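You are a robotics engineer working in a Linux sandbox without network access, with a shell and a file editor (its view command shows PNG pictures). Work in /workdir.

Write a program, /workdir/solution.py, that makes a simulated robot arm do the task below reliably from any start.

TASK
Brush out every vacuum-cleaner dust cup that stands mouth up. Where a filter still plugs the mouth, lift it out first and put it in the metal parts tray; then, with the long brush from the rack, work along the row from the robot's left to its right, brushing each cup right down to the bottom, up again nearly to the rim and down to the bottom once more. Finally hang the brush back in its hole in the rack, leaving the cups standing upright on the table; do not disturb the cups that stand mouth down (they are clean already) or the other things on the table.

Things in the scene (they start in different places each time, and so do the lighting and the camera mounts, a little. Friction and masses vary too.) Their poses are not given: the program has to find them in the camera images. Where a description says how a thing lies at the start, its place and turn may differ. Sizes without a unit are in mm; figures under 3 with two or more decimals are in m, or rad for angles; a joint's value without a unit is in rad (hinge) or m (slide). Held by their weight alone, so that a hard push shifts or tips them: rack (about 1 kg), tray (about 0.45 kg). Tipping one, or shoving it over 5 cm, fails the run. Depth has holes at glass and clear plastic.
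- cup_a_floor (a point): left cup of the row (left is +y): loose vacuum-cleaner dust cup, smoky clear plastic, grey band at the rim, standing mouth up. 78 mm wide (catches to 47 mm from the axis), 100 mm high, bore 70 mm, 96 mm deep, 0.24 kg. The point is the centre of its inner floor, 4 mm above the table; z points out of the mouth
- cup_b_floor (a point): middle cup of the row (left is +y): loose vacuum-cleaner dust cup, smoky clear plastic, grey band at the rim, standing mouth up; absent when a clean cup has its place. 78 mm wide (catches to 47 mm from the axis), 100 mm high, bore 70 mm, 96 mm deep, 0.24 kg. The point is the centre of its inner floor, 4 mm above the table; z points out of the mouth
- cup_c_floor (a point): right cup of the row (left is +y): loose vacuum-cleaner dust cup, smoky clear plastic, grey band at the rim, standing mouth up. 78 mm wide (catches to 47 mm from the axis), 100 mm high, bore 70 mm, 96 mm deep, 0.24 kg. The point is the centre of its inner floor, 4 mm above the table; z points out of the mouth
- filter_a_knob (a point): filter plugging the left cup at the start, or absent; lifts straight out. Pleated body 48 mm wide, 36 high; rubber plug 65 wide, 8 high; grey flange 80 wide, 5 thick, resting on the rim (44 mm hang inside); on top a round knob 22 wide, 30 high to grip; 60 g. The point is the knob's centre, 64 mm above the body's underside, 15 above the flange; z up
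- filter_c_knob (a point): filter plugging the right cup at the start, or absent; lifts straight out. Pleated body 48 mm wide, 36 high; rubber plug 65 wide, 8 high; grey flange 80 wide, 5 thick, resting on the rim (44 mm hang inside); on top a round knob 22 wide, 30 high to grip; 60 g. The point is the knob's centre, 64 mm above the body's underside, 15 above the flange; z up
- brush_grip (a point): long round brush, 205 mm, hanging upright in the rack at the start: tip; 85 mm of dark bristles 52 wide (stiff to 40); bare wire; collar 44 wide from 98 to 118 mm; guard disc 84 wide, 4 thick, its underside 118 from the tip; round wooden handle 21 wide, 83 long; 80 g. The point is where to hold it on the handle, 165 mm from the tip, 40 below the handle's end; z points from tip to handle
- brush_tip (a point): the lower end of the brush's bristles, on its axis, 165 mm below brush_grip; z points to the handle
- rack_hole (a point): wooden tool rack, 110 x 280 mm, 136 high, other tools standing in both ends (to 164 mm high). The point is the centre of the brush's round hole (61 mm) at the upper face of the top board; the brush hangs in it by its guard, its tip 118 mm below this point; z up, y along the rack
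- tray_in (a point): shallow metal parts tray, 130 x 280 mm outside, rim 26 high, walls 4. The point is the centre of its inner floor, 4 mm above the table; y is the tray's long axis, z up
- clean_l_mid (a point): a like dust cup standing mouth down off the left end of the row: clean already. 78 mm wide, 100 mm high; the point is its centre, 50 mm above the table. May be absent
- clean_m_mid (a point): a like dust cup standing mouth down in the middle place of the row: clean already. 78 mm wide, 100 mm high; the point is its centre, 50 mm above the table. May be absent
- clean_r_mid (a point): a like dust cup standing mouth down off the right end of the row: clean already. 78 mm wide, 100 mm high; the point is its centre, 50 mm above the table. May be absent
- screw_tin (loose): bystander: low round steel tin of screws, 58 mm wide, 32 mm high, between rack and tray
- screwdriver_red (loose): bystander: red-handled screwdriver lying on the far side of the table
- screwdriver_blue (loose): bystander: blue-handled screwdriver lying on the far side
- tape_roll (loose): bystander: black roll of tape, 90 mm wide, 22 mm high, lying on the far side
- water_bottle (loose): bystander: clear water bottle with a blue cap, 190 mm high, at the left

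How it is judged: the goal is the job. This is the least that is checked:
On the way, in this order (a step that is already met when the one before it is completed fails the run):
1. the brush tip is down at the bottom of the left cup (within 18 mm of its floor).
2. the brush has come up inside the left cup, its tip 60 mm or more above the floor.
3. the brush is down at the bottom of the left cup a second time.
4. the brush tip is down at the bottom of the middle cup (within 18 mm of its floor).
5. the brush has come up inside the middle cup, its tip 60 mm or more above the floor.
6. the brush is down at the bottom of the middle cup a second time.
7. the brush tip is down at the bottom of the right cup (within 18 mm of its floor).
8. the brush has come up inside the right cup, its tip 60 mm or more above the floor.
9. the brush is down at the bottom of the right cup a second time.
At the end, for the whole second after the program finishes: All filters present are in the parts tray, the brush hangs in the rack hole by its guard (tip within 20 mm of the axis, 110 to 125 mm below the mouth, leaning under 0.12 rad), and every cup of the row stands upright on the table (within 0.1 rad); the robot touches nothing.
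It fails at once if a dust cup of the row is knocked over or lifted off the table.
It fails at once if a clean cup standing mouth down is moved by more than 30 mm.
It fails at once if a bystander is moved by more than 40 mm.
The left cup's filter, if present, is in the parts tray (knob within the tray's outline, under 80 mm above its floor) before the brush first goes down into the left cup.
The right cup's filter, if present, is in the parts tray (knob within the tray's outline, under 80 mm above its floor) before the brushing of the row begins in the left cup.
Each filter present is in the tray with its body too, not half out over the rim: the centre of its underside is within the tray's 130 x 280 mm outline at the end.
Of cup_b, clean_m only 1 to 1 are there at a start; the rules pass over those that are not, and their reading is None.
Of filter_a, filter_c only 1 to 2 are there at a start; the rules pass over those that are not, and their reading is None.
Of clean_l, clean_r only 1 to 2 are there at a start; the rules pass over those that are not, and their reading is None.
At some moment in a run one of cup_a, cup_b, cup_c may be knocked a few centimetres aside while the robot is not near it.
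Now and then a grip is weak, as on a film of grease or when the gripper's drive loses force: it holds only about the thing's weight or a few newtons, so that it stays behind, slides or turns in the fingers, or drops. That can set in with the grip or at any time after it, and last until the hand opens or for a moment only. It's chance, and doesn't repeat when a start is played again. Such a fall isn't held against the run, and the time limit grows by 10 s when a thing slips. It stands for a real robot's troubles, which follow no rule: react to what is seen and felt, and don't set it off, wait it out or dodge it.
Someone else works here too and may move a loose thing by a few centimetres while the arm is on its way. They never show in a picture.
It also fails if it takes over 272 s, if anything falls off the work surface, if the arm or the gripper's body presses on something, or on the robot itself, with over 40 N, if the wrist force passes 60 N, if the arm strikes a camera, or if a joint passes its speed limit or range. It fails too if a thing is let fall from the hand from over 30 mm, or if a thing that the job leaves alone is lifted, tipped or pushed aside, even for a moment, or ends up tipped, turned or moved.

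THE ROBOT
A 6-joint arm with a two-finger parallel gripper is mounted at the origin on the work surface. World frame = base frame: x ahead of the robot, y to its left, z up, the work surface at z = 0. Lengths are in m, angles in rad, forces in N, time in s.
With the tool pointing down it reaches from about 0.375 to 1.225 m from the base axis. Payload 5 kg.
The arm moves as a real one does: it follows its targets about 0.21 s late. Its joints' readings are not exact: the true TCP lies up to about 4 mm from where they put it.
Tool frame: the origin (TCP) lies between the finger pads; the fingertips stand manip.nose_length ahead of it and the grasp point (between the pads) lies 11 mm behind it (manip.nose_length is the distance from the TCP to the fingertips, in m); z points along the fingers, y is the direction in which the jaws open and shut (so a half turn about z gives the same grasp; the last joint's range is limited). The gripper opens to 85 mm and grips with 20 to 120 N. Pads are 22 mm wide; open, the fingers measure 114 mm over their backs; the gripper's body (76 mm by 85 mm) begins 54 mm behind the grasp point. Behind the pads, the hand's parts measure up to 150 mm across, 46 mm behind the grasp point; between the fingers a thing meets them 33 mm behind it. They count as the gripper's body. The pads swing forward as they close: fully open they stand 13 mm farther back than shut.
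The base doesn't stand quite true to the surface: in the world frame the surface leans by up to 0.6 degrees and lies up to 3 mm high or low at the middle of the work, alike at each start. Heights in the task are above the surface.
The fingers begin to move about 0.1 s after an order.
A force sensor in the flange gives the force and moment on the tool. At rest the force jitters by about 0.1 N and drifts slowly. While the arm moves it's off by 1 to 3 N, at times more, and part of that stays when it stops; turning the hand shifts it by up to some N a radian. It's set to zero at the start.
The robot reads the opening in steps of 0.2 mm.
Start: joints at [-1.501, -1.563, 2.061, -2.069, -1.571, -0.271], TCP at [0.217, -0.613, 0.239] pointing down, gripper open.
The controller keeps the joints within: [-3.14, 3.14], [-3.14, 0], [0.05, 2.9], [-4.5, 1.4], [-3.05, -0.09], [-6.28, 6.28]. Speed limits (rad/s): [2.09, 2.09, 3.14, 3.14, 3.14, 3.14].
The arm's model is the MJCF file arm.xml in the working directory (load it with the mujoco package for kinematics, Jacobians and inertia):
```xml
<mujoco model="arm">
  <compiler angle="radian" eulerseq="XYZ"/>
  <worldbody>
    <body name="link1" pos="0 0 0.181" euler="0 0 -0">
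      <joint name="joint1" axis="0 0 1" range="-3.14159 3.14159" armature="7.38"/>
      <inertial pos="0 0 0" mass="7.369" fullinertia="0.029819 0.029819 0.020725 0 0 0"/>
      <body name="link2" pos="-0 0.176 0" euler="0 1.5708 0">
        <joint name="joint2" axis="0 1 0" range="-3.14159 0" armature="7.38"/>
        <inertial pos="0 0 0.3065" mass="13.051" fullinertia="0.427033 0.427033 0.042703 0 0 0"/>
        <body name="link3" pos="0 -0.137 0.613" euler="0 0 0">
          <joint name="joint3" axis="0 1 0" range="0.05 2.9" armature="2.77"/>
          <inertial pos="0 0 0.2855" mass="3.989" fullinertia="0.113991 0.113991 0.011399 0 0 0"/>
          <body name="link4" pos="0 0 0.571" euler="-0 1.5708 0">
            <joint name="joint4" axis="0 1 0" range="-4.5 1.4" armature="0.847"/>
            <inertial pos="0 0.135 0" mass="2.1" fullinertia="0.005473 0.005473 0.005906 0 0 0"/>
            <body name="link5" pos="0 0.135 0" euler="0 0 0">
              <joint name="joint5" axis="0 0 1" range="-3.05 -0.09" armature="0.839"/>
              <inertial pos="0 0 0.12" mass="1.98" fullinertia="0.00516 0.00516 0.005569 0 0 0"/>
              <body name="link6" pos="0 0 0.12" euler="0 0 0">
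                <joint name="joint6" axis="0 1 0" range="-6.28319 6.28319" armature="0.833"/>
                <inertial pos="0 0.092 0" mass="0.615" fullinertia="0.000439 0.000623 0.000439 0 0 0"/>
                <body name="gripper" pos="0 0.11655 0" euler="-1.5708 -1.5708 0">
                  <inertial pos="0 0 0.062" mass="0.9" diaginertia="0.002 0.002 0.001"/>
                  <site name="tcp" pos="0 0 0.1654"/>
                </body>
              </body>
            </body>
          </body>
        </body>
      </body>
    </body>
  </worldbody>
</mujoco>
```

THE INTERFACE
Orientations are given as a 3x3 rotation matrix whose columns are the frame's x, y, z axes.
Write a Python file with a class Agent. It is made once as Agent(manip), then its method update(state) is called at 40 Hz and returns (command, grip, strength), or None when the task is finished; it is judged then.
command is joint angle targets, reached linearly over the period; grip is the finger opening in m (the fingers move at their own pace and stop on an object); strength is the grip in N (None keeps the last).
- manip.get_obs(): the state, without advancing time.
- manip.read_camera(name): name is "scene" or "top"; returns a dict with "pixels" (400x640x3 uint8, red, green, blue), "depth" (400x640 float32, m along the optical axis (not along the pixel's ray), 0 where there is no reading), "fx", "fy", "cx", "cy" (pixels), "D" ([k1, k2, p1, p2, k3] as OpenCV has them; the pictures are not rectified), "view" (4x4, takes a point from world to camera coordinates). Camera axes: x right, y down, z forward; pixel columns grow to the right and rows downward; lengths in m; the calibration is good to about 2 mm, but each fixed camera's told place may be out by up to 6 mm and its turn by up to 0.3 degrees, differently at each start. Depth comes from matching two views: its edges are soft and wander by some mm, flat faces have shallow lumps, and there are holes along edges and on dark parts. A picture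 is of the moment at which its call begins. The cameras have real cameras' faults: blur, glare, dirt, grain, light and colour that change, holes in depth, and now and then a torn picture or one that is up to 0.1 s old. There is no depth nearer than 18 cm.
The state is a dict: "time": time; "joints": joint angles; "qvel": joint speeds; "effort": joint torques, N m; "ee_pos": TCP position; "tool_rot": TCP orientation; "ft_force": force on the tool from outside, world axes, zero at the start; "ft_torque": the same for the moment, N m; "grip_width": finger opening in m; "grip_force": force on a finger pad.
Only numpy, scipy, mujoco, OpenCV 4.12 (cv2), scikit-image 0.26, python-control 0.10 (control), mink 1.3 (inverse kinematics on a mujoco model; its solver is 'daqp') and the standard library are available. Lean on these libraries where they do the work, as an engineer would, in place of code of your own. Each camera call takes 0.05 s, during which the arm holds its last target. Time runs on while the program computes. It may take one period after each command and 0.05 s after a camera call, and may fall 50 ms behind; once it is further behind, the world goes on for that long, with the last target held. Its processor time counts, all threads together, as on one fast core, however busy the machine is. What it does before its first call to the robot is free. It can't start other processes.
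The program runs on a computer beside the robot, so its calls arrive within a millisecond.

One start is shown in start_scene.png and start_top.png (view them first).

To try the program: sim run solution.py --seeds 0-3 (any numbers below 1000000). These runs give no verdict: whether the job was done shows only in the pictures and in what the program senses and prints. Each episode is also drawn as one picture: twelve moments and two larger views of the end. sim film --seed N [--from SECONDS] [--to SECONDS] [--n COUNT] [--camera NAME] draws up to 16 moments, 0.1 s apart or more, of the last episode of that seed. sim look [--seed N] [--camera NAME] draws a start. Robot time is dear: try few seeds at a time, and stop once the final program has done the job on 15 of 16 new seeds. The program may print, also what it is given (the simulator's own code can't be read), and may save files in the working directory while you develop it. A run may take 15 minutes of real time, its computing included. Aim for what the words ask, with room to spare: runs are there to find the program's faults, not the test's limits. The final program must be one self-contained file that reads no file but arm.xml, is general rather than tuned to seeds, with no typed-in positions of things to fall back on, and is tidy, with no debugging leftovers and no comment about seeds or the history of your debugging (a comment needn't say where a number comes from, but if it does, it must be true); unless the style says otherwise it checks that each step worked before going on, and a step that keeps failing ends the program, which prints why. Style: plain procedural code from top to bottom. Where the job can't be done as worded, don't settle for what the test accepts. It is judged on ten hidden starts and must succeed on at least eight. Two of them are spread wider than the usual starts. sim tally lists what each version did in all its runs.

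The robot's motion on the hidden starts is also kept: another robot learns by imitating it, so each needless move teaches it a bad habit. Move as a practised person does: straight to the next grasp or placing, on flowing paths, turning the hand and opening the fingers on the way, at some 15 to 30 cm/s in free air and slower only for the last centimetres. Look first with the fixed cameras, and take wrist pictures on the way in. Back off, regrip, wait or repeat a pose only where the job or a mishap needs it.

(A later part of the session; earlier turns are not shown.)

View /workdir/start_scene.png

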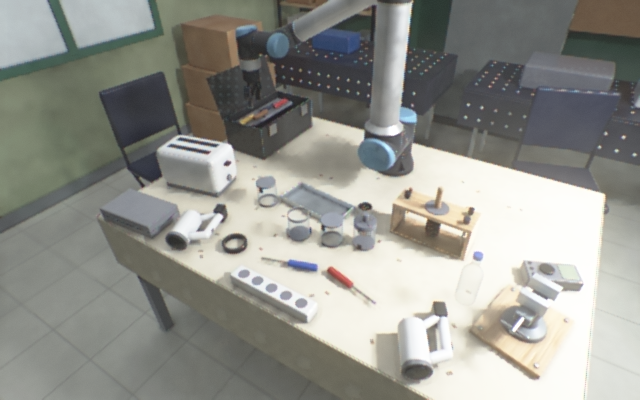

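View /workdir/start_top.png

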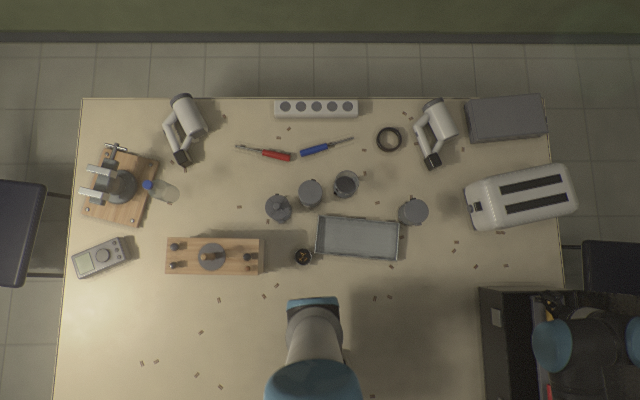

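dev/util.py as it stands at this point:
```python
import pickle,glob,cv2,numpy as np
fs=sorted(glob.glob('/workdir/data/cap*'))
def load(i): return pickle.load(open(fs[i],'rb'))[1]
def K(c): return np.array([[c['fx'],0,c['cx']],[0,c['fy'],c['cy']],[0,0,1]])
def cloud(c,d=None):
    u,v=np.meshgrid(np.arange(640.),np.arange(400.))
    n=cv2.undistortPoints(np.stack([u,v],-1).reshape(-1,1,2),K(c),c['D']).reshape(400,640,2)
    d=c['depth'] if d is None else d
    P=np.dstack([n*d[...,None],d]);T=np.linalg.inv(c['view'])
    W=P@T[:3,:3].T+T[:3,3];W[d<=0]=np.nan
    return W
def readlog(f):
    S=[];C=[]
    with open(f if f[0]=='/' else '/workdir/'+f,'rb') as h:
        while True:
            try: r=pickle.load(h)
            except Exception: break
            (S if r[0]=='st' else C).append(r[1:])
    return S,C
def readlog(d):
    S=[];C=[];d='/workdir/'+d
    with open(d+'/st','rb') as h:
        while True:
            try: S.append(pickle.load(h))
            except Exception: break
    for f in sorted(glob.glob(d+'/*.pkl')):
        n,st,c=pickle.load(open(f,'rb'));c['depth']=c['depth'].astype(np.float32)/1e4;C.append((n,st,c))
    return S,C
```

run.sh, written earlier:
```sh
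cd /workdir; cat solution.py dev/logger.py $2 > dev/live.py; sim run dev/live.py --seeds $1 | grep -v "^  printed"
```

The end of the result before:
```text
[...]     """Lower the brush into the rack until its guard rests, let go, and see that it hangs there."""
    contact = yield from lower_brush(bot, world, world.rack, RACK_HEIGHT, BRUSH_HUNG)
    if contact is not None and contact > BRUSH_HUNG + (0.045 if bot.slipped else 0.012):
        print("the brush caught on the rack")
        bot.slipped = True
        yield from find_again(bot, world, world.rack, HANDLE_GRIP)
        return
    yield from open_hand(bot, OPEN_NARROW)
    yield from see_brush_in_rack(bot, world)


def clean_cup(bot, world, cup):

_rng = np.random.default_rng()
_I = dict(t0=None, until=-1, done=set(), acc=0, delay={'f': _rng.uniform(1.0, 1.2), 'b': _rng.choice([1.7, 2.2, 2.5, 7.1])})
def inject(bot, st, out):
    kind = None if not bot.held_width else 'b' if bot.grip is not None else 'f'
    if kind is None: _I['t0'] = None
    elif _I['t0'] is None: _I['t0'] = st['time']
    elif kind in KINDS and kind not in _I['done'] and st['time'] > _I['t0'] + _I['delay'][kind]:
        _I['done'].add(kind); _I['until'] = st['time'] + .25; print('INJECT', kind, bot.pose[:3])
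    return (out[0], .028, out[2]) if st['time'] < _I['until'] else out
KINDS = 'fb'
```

```bash
cd /workdir && cat > dev/inj3.py <<'E'

_blind = [None]; _offs = [np.array([0, .085]), None, np.array([.022, .015]), None, np.array([0.022, 0.0])]
_lb, _fa, _tr2 = lower_brush, find_again, track
def track(world, thing, view):
    return False if thing is _blind[0] else _tr2(world, thing, view)
def lower_brush(bot, world, target, mouth, bottom):
    o = _offs.pop(0) if _offs else None
    if o is not None:
        print('INJECT offset', o); target.xy = target.xy + o; _blind[0] = target
    r = yield from _lb(bot, world, target, mouth, bottom)
    _blind[0] = None
    return r
E
bash dev/run.sh 211 dev/inj3.py
```

```text
seed 211: ran (40.13 s, 0.81 s of it while the program computed)
  peaks (forces smoothed over 0.04 s; joint_speed as a share of its limit): {'wrist_N': 19.58, 'joint_speed': 0.31}; upsets: ['tray was moved 22 mm at 2.7 s', 'cup_c knocked at 27.2 s']
    0.0 LOG logs/17155_733
    5.4   moved tray scene [ 0.372 -0.278] [21. 10.]
    18.9 INJECT offset [0.    0.085]
    23.9   moved open scene [0.676 0.27 ] [  2. -85.]
    24.0 the cup is not seen around the brush
    27.0   moved open top [0.678 0.185] [-3. -0.]
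    28.2   moved open scene [ 0.518 -0.163] [-33.  20.]
    32.2 INJECT offset [0.022 0.015]
    34.5 a cup is not where it stood
    38.5 stopped: a cup is no longer to be seen
    38.5 contacts 7.1:66.1 15.0:66.2 23.1:165.9 30.1:169.8 32.2:169.8 offset [-3.  -0.5  0. ] [2.309 3.35  0.   ] 6
seed 211 drawn, picture: /workdir/pics/film_89_211.png
1 run
```

```bash
cd /workdir && sed -i 's/_offs = .*/_offs = [np.array([.022, .015]), None, None, np.array([0.022, 0.0])]/' dev/inj3.py && cat >> dev/inj3.py <<'E'
def find_again(*a):
    _blind[0] = None
    yield from _fa(*a)
E
bash dev/run.sh 210 dev/inj3.py
```

```text
seed 210: ran (51.83 s, 0.81 s of it while the program computed)
  peaks (forces smoothed over 0.04 s; joint_speed as a share of its limit): {'wrist_N': 51.27, 'joint_speed': 0.32}; upsets: ['tray was moved 23 mm at 7.6 s', 'cup_a knocked at 41.0 s']
    0.0 LOG logs/17240_3
    7.7   moved tray scene [0.36  0.262] [-18. -12.]
    19.8 INJECT offset [0.022 0.015]
    23.1 the brush met the cup's rim
    26.0   moved open top [0.702 0.181] [-23. -16.]
    31.3 the grip was slipping and is renewed
    39.3 INJECT offset [0.022 0.   ]
    41.3   moved open scene [0.679 0.165] [11. 68.]
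    41.5 the brush caught on the rack
    43.9   moved rack top [ 0.525 -0.181] [-22.  -0.]
    50.5 done: 2 filter(s) in the tray, 2 cups brushed, the brush hangs in the rack
    50.5 contacts 9.1:65.9 15.6:65.9 23.1:264.1 31.3:166.7 33.9:169.5 37.2:169.7 39.3:169.6 41.5:300.7 49.3:178.8 offset [-4.  -2.5  0. ] [0.559 2.009 0.   ] 6
seed 210 drawn, picture: /workdir/pics/film_90_210.png
1 run
```

```bash
cd /workdir && sim run solution.py --seeds 300-303 | grep -v drawn; sim run solution.py --seeds 304-307 | grep -v drawn
cat > dev/ends.py <<'E'
import cv2,numpy as np,glob,sys,os
cv2.imwrite('/tmp/e1.png',np.vstack([cv2.imread(max(glob.glob(f'/workdir/pics/film_*_{s}.png'),key=os.path.getmtime))[770:1030] for s in range(int(sys.argv[1]),int(sys.argv[2])+1)]))
E
python dev/ends.py 300 307
```

View /tmp/e1.png

```text
seed 300: ran (33.41 s, 0.73 s of it while the program computed)
  peaks (forces smoothed over 0.04 s; joint_speed as a share of its limit): {'wrist_N': 22.69, 'joint_speed': 0.28}; upsets: ['cup_b was moved 15 mm at 3.8 s']
  printed:
    done: 1 filter(s) in the tray, 3 cups brushed, the brush hangs in the rack
seed 301: ran (37.66 s, 0.73 s of it while the program computed)
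  peaks (forces smoothed over 0.04 s; joint_speed as a share of its limit): {'wrist_N': 24.39, 'joint_speed': 0.32}; upsets: ['tray was moved 23 mm at 7.3 s']
  printed:
    the grip was slipping and is renewed
    done: 2 filter(s) in the tray, 2 cups brushed, the brush hangs in the rack
seed 302: ran (37.08 s, 0.78 s of it while the program computed)
  peaks (forces smoothed over 0.04 s; joint_speed as a share of its limit): {'wrist_N': 28.61, 'joint_speed': 0.35}; upsets: ['cup_b was moved 35 mm at 3.3 s']
  printed:
    the grip was slipping and is renewed
    done: 1 filter(s) in the tray, 3 cups brushed, the brush hangs in the rack
seed 303: ran (35.45 s, 0.78 s of it while the program computed)
  peaks (forces smoothed over 0.04 s; joint_speed as a share of its limit): {'wrist_N': 22.74, 'joint_speed': 0.33}
  printed:
    done: 1 filter(s) in the tray, 3 cups brushed, the brush hangs in the rack
4 run
seed 304: ran (36.56 s, 0.73 s of it while the program computed)
  peaks (forces smoothed over 0.04 s; joint_speed as a share of its limit): {'wrist_N': 23.63, 'joint_speed': 0.29}
  printed:
    done: 2 filter(s) in the tray, 2 cups brushed, the brush hangs in the rack
seed 305: ran (40.08 s, 0.78 s of it while the program computed)
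  peaks (forces smoothed over 0.04 s; joint_speed as a share of its limit): {'wrist_N': 20.32, 'joint_speed': 0.27}; upsets: ['cup_b was moved 32 mm at 3.3 s', 'cup_a knocked at 17.6 s']
  printed:
    the grip was slipping and is renewed
    done: 2 filter(s) in the tray, 3 cups brushed, the brush hangs in the rack
seed 306: ran (52.74 s, 1.32 s of it while the program computed)
  peaks (forces smoothed over 0.04 s; joint_speed as a share of its limit): {'wrist_N': 27.87, 'joint_speed': 0.28}; upsets: ['tray was moved 31 mm at 6.7 s']
  printed:
    the grip was slipping and is renewed
    the brush slipped from the fingers
    the grip was slipping and is renewed
    done: 2 filter(s) in the tray, 2 cups brushed, the brush hangs in the rack
seed 307: ran (38.56 s, 0.76 s of it while the program computed)
  peaks (forces smoothed over 0.04 s; joint_speed as a share of its limit): {'wrist_N': 22.36, 'joint_speed': 0.26}
  printed:
    the grip was slipping and is renewed
    the grip was slipping and is renewed
    done: 2 filter(s) in the tray, 2 cups brushed, the brush hangs in the rack
4 run
```

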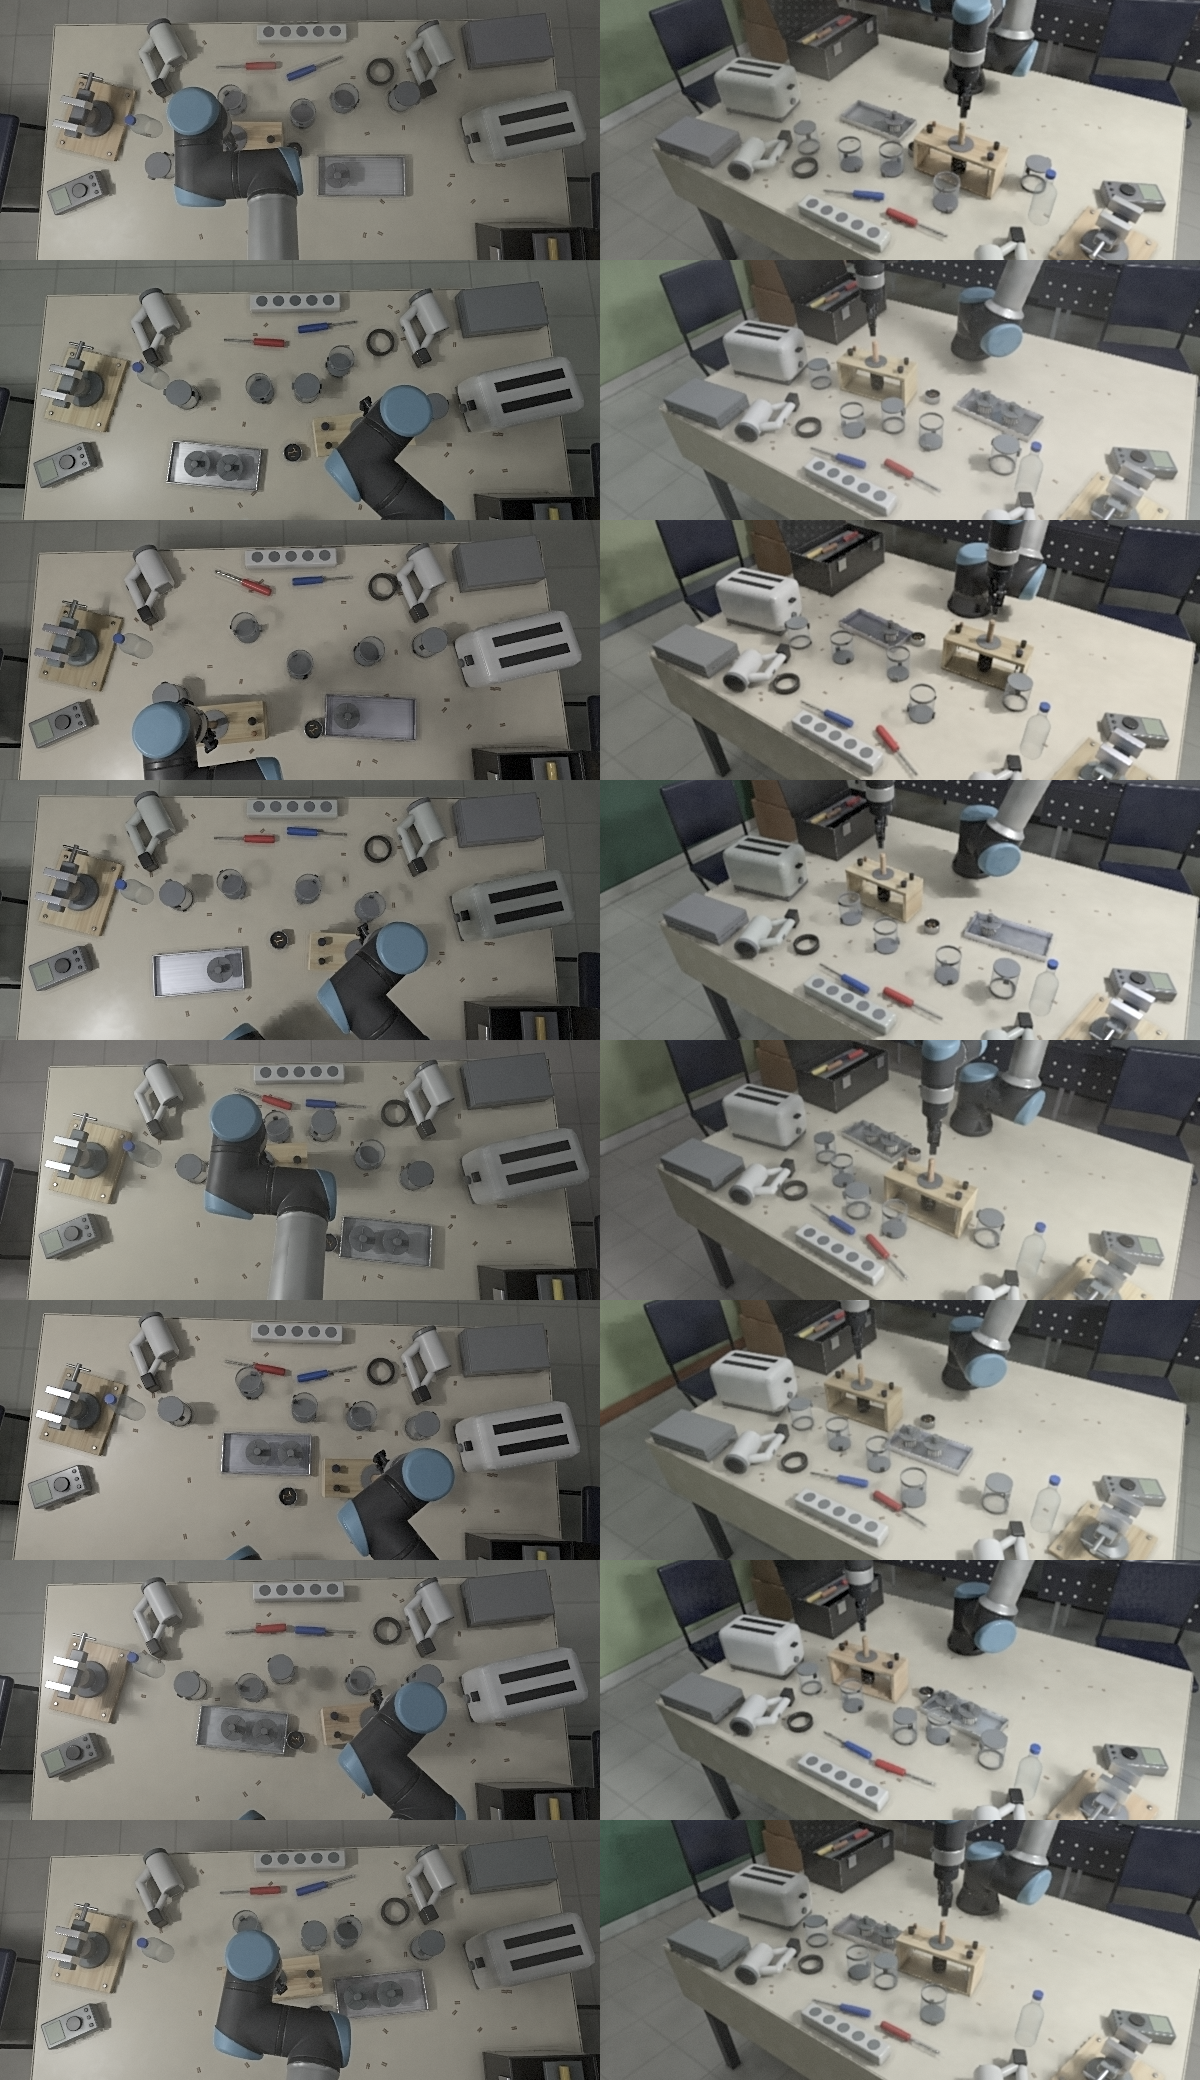

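```bash
cd /workdir && cp $(ls -t pics/film_*_306.png | head -1) /tmp/f306.png; bash dev/run.sh 302,307
```

View /tmp/f306.png

```text
seed 302: ran (36.34 s, 0.77 s of it while the program computed)
  peaks (forces smoothed over 0.04 s; joint_speed as a share of its limit): {'wrist_N': 25.69, 'joint_speed': 0.35}; upsets: ['cup_b was moved 35 mm at 3.3 s']
    0.0 LOG logs/17535_108
    3.5   moved open top [ 0.577 -0.029] [-33.  12.]
    35.0 done: 1 filter(s) in the tray, 3 cups brushed, the brush hangs in the rack
    35.0 contacts 9.2:65.8 16.8:170.0 18.8:169.9 22.0:170.0 24.1:169.9 27.3:170.1 29.3:170.2 33.8:184.0 offset [-1.  2.  0.] [0.98  1.249 0.   ] 5
seed 307: ran (37.26 s, 0.81 s of it while the program computed)
  peaks (forces smoothed over 0.04 s; joint_speed as a share of its limit): {'wrist_N': 25.73, 'joint_speed': 0.27}
    0.0 LOG logs/17535_790
    5.8 the grip was slipping and is renewed
    35.9 done: 2 filter(s) in the tray, 2 cups brushed, the brush hangs in the rack
    35.9 contacts 5.8:119.0 8.7:66.7 16.3:66.0 23.4:169.9 25.4:169.9 29.0:170.1 31.0:170.2 34.7:183.9 offset [-7.  5.  0.] [2.589 3.105 0.   ] 7
seed 302 drawn, picture: /workdir/pics/film_100_302.png
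seed 307 drawn, picture: /workdir/pics/film_100_307.png
2 run
```

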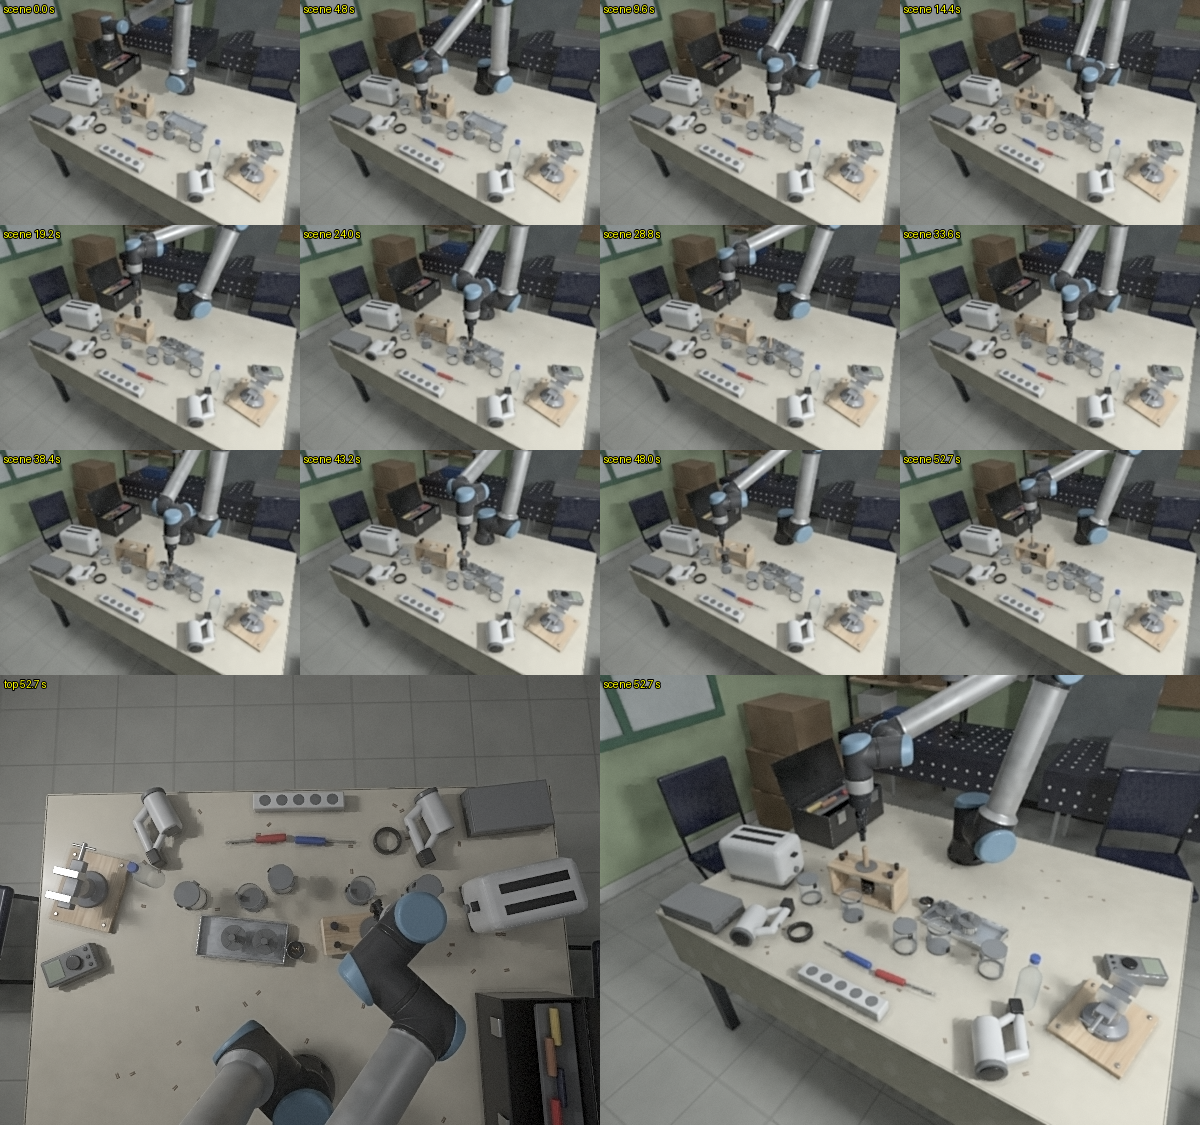

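```bash
cd /workdir/dev && python - <<'E'
from util import readlog
import numpy as np
np.set_printoptions(precision=4,suppress=True,linewidth=200)
S,C=readlog('logs/17535_790')
for st,o in S:
    if 4.6<st['time']<6.4: print('%.3f'%st['time'],st['ee_pos'][2].round(4),st['ft_force'].round(1),round(st['grip_width']*1e3,1),round(st['grip_force'],2))
# largest sag below the settled force during each hold
for d in ('17535_790','17535_108','17240_3','17155_733'):
    S,C=readlog('logs/'+d); F=np.array([s['grip_force'] for s,o in S]); G=np.array([o[1] if o else 1 for s,o in S])
    on=(F>0)&(G==0); e=np.flatnonzero(np.diff(np.r_[0,on,0])).reshape(-1,2)
    print(d,[(round(F[a+3],1),round(F[a+3]-F[a+3:b].min(),2)) for a,b in e if b-a>6])
E
```

```text
4.608 0.1152 [-1.1 -0.1  0.2] 55.0 0.0
4.633 0.1151 [-1.2 -0.1  0. ] 55.0 0.0
4.658 0.115 [-1.2 -0.3  0.1] 55.0 0.0
4.683 0.1149 [-1.1 -0.2 -0. ] 52.6 0.0
4.708 0.1149 [-1.  -0.2  0. ] 49.1 0.0
4.733 0.1148 [-1.2 -0.2 -0.1] 45.6 0.0
4.758 0.1148 [-1.1  0.   0.3] 41.8 0.0
4.783 0.1148 [-1.2 -0.   0.1] 38.1 0.0
4.808 0.1148 [-1.   0.2  0.2] 34.3 0.0
4.833 0.1147 [-1.1  0.1  0.5] 30.6 0.0
4.858 0.1147 [-1.2 -0.   0.2] 26.8 0.0
4.883 0.1147 [-1.1 -0.2  0.2] 23.0 0.0
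4.908 0.1147 [-1.2  0.1  2.1] 21.1 21.53
4.933 0.1148 [-1.7  0.2  1.7] 21.1 21.63
4.958 0.1148 [-1.4  0.4  1.8] 21.1 21.62
4.983 0.1148 [-1.3  0.5  1.5] 21.1 21.62
5.008 0.1148 [-1.7  0.4  1.8] 21.1 21.62
5.033 0.1148 [-1.5  0.   1.8] 21.1 21.62
5.058 0.1148 [-1.8  0.3  1.8] 21.1 21.62
5.083 0.1148 [-1.5  0.5  1.6] 21.1 21.61
5.108 0.1148 [-1.1  0.3  1. ] 21.1 21.59
5.133 0.1148 [-0.7 -0.1  0.1] 21.1 21.5
5.158 0.1149 [-1.1 -0.  -0.6] 21.1 21.43
5.183 0.1149 [-1.2  0.  -0.8] 21.1 21.43
5.208 0.115 [-1.4  0.4 -0.8] 21.1 21.43
5.233 0.1153 [-1.1 -0.5 -1. ] 21.1 21.43
5.258 0.1156 [-1.3 -0.5 -0.9] 21.1 21.43
5.283 0.116 [-1.6 -0.5 -0.7] 21.6 9.72
5.308 0.1165 [-1.3 -0.4 -1. ] 21.6 7.76
5.333 0.1171 [-1.3 -0.3 -1.6] 21.6 5.6
5.358 0.1177 [-1.1 -0.2 -0. ] 21.6 5.42
5.383 0.1181 [-0.6 -0.   0.1] 21.6 5.06
5.408 0.1182 [-1.4 -0.2  0.9] 21.6 5.06
5.433 0.118 [-1.3 -0.2  0.5] 21.6 5.1
5.458 0.1177 [-1.1 -0.   0.5] 21.6 5.15
5.483 0.1174 [-0.7  0.1  0.3] 21.6 5.21
5.508 0.1171 [-0.7  0.1  0.1] 21.6 5.26
5.533 0.1169 [-0.8 -0.1  0.1] 21.6 5.3
5.558 0.1168 [-0.7 -0.   0.2] 21.6 5.33
5.583 0.1166 [-1.  -0.3  0.2] 21.6 5.36
5.608 0.1165 [-0.7  0.2  0.2] 21.6 5.39
5.633 0.1164 [-0.7  0.   0.2] 21.6 5.41
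5.658 0.1163 [-0.6  0.2  0.4] 21.6 5.43
5.683 0.1162 [-0.9  0.4  0.5] 21.6 5.42
5.708 0.1161 [-0.8  0.1  0.4] 21.6 5.28
5.733 0.116 [-0.9  0.4  0.5] 21.6 5.26
5.758 0.1159 [-1.   0.3  0.5] 21.6 5.25
5.783 0.1158 [-1.   0.1  0.6] 21.6 5.24
5.808 0.1157 [-0.7  0.1  0.5] 21.6 5.24
5.833 0.1157 [-2.5  0.5  4.5] 21.1 22.21
5.858 0.1157 [-3.7  1.4  8.2] 21.1 22.49
5.883 0.1157 [-3.5  1.1  8.7] 21.1 22.6
5.908 0.1157 [-3.3  0.9  9. ] 21.1 22.62
5.933 0.1157 [-3.6  0.9  7.7] 21.1 22.51
5.958 0.1157 [-1.1 -0.4 -0.1] 23.5 0.0
5.983 0.1156 [-0.8 -0.2 -0.3] 27.0 0.0
6.008 0.1155 [-1.  -0.2  0.2] 30.3 0.0
6.033 0.1156 [-1.  -0.3  0.2] 31.0 0.0
6.058 0.1155 [-1.1 -0.2  0. ] 31.0 0.0
6.083 0.1156 [-1.2 -0.3  0.1] 31.3 0.0
6.108 0.1156 [-1.  -0.3 -0.1] 31.3 0.0
6.133 0.1156 [-1.1 -0.2  0.1] 31.3 0.0
6.158 0.1156 [-1.2 -0.3  0. ] 28.7 0.0
6.183 0.1156 [-1.2 -0.5 -0.1] 25.1 0.0
6.208 0.1156 [-0.8  0.9  3.1] 21.6 5.21
6.233 0.1157 [-1.3  0.1  2.1] 21.1 21.49
6.258 0.1157 [-2.2  0.2  3.9] 21.1 21.64
6.283 0.1157 [-3.1  0.6  5.3] 21.1 21.77
6.308 0.1156 [-3.5  0.7  6.8] 21.1 21.91
6.333 0.1156 [-2.9  0.6  7. ] 21.1 21.94
17535_790 [(np.float64(21.6), np.float64(16.56)), (np.float64(21.8), np.float64(0.47)), (np.float64(21.9), np.float64(0.15)), (np.float64(20.6), np.float64(0.1))]
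17535_108 [(np.float64(23.4), np.float64(0.0)), (np.float64(21.1), np.float64(0.17))]
17240_3 [(np.float64(21.6), np.float64(0.22)), (np.float64(21.6), np.float64(0.19)), (np.float64(20.4), np.float64(0.14)), (np.float64(24.1), np.float64(0.17))]
17155_733 [(np.float64(21.5), np.float64(0.23)), (np.float64(21.9), np.float64(0.18)), (np.float64(21.6), np.float64(0.16))]
```

```bash
cd /workdir && sim run solution.py --seeds 308-311 | grep -v drawn; sim run solution.py --seeds 312-315 | grep -v drawn; python dev/ends.py 308 315; sim tally | tail -8
```

View /tmp/e1.png

```text
seed 308: ran (36.08 s, 0.76 s of it while the program computed)
  peaks (forces smoothed over 0.04 s; joint_speed as a share of its limit): {'wrist_N': 23.34, 'joint_speed': 0.3}; upsets: ['tray was moved 21 mm at 2.7 s']
  printed:
    done: 2 filter(s) in the tray, 2 cups brushed, the brush hangs in the rack
seed 309: ran (36.63 s, 0.8 s of it while the program computed)
  peaks (forces smoothed over 0.04 s; joint_speed as a share of its limit): {'wrist_N': 19.01, 'joint_speed': 0.27}
  printed:
    done: 2 filter(s) in the tray, 2 cups brushed, the brush hangs in the rack
seed 310: ran (36.45 s, 0.8 s of it while the program computed)
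  peaks (forces smoothed over 0.04 s; joint_speed as a share of its limit): {'wrist_N': 24.2, 'joint_speed': 0.3}
  printed:
    done: 2 filter(s) in the tray, 2 cups brushed, the brush hangs in the rack
seed 311: ran (37.91 s, 0.83 s of it while the program computed)
  peaks (forces smoothed over 0.04 s; joint_speed as a share of its limit): {'wrist_N': 23.57, 'joint_speed': 0.3}; upsets: ['cup_a knocked at 33.9 s']
  printed:
    done: 2 filter(s) in the tray, 2 cups brushed, the brush hangs in the rack
4 run
seed 312: ran (36.74 s, 0.72 s of it while the program computed)
  peaks (forces smoothed over 0.04 s; joint_speed as a share of its limit): {'wrist_N': 22.02, 'joint_speed': 0.32}; upsets: ['tray was moved 31 mm at 3.3 s', 'cup_a knocked at 20.0 s']
  printed:
    done: 2 filter(s) in the tray, 2 cups brushed, the brush hangs in the rack
seed 313: ran (37.49 s, 0.64 s of it while the program computed)
  peaks (forces smoothed over 0.04 s; joint_speed as a share of its limit): {'wrist_N': 20.5, 'joint_speed': 0.3}; upsets: ['tray was moved 16 mm at 2.9 s']
  printed:
    done: 2 filter(s) in the tray, 2 cups brushed, the brush hangs in the rack
seed 314: ran (41.04 s, 0.67 s of it while the program computed)
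  peaks (forces smoothed over 0.04 s; joint_speed as a share of its limit): {'wrist_N': 24.0, 'joint_speed': 0.25}; upsets: ['cup_b was moved 18 mm at 3.8 s', 'cup_b knocked at 35.2 s']
  printed:
    done: 2 filter(s) in the tray, 3 cups brushed, the brush hangs in the rack
seed 315: ran (37.0 s, 0.78 s of it while the program computed)
  peaks (forces smoothed over 0.04 s; joint_speed as a share of its limit): {'wrist_N': 25.72, 'joint_speed': 0.34}
  printed:
    done: 2 filter(s) in the tray, 2 cups brushed, the brush hangs in the rack
4 run
version 8, dev/live.py: 4 runs, on seeds 16-19; peak wrist force 25 N, highest fall 0 mm, largest shift of a thing to be left alone 0 mm
version 9, solution.py: 12 runs, on seeds 200-211; peak wrist force 60 N, highest fall 0 mm, largest shift of a thing to be left alone 3 mm
version 10, dev/live.py: 1 runs, on seeds 211; peak wrist force 60 N, highest fall 0 mm, largest shift of a thing to be left alone 0 mm
version 11, dev/live.py: 1 runs, on seeds 211; peak wrist force 32 N, highest fall 0 mm, largest shift of a thing to be left alone 0 mm
version 12, dev/live.py: 1 runs, on seeds 211; peak wrist force 20 N, highest fall 0 mm, largest shift of a thing to be left alone 0 mm
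version 13, dev/live.py: 1 runs, on seeds 210; peak wrist force 51 N, highest fall 0 mm, largest shift of a thing to be left alone 0 mm
version 14, solution.py as it stands: 16 runs, on seeds 300-315; peak wrist force 29 N, highest fall 0 mm, largest shift of a thing to be left alone 0 mm
version 15, dev/live.py: 2 runs, on seeds 302,307; peak wrist force 26 N, highest fall 0 mm, largest shift of a thing to be left alone 0 mm
```

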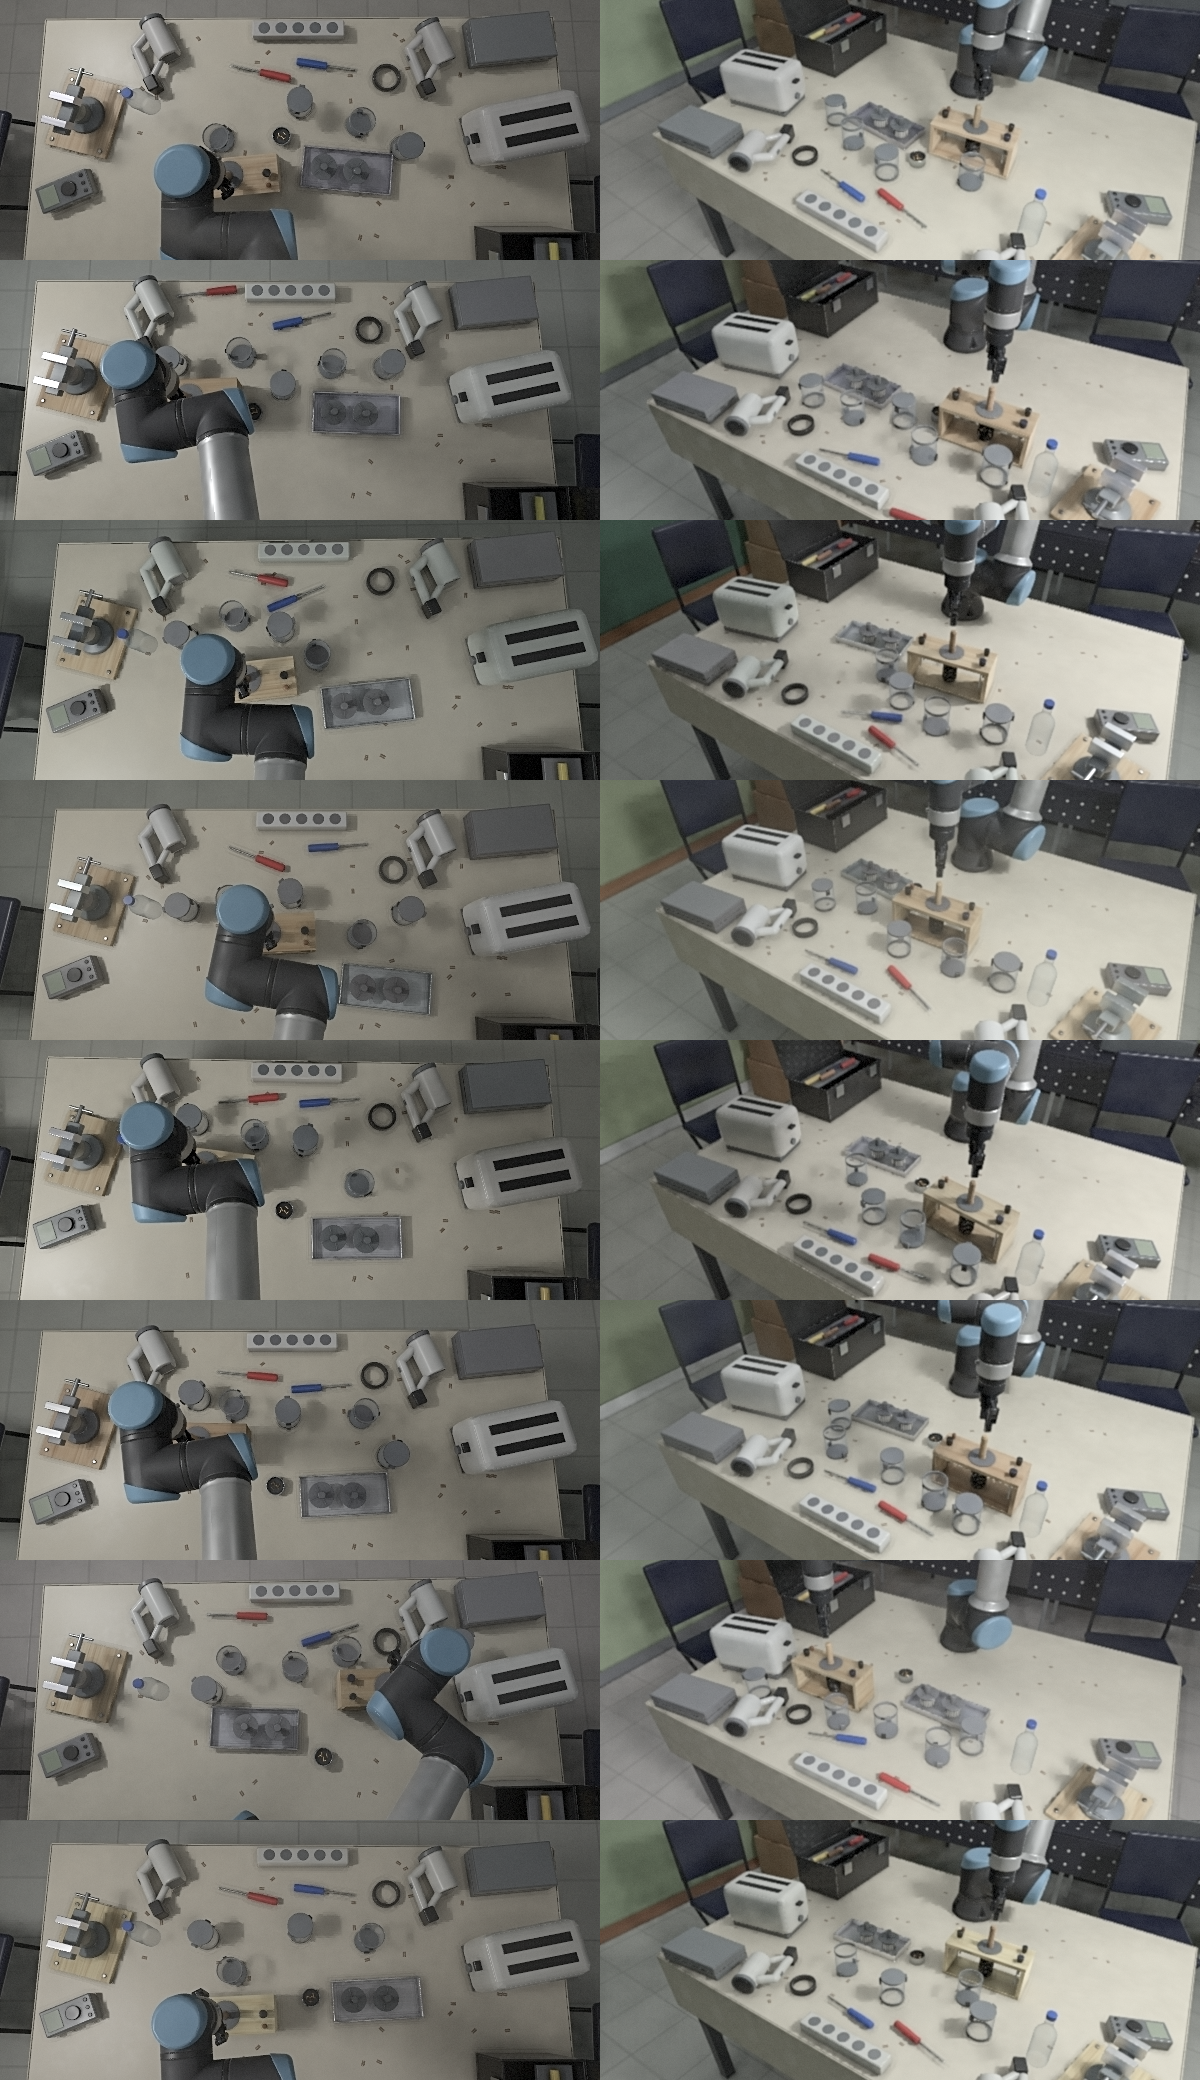

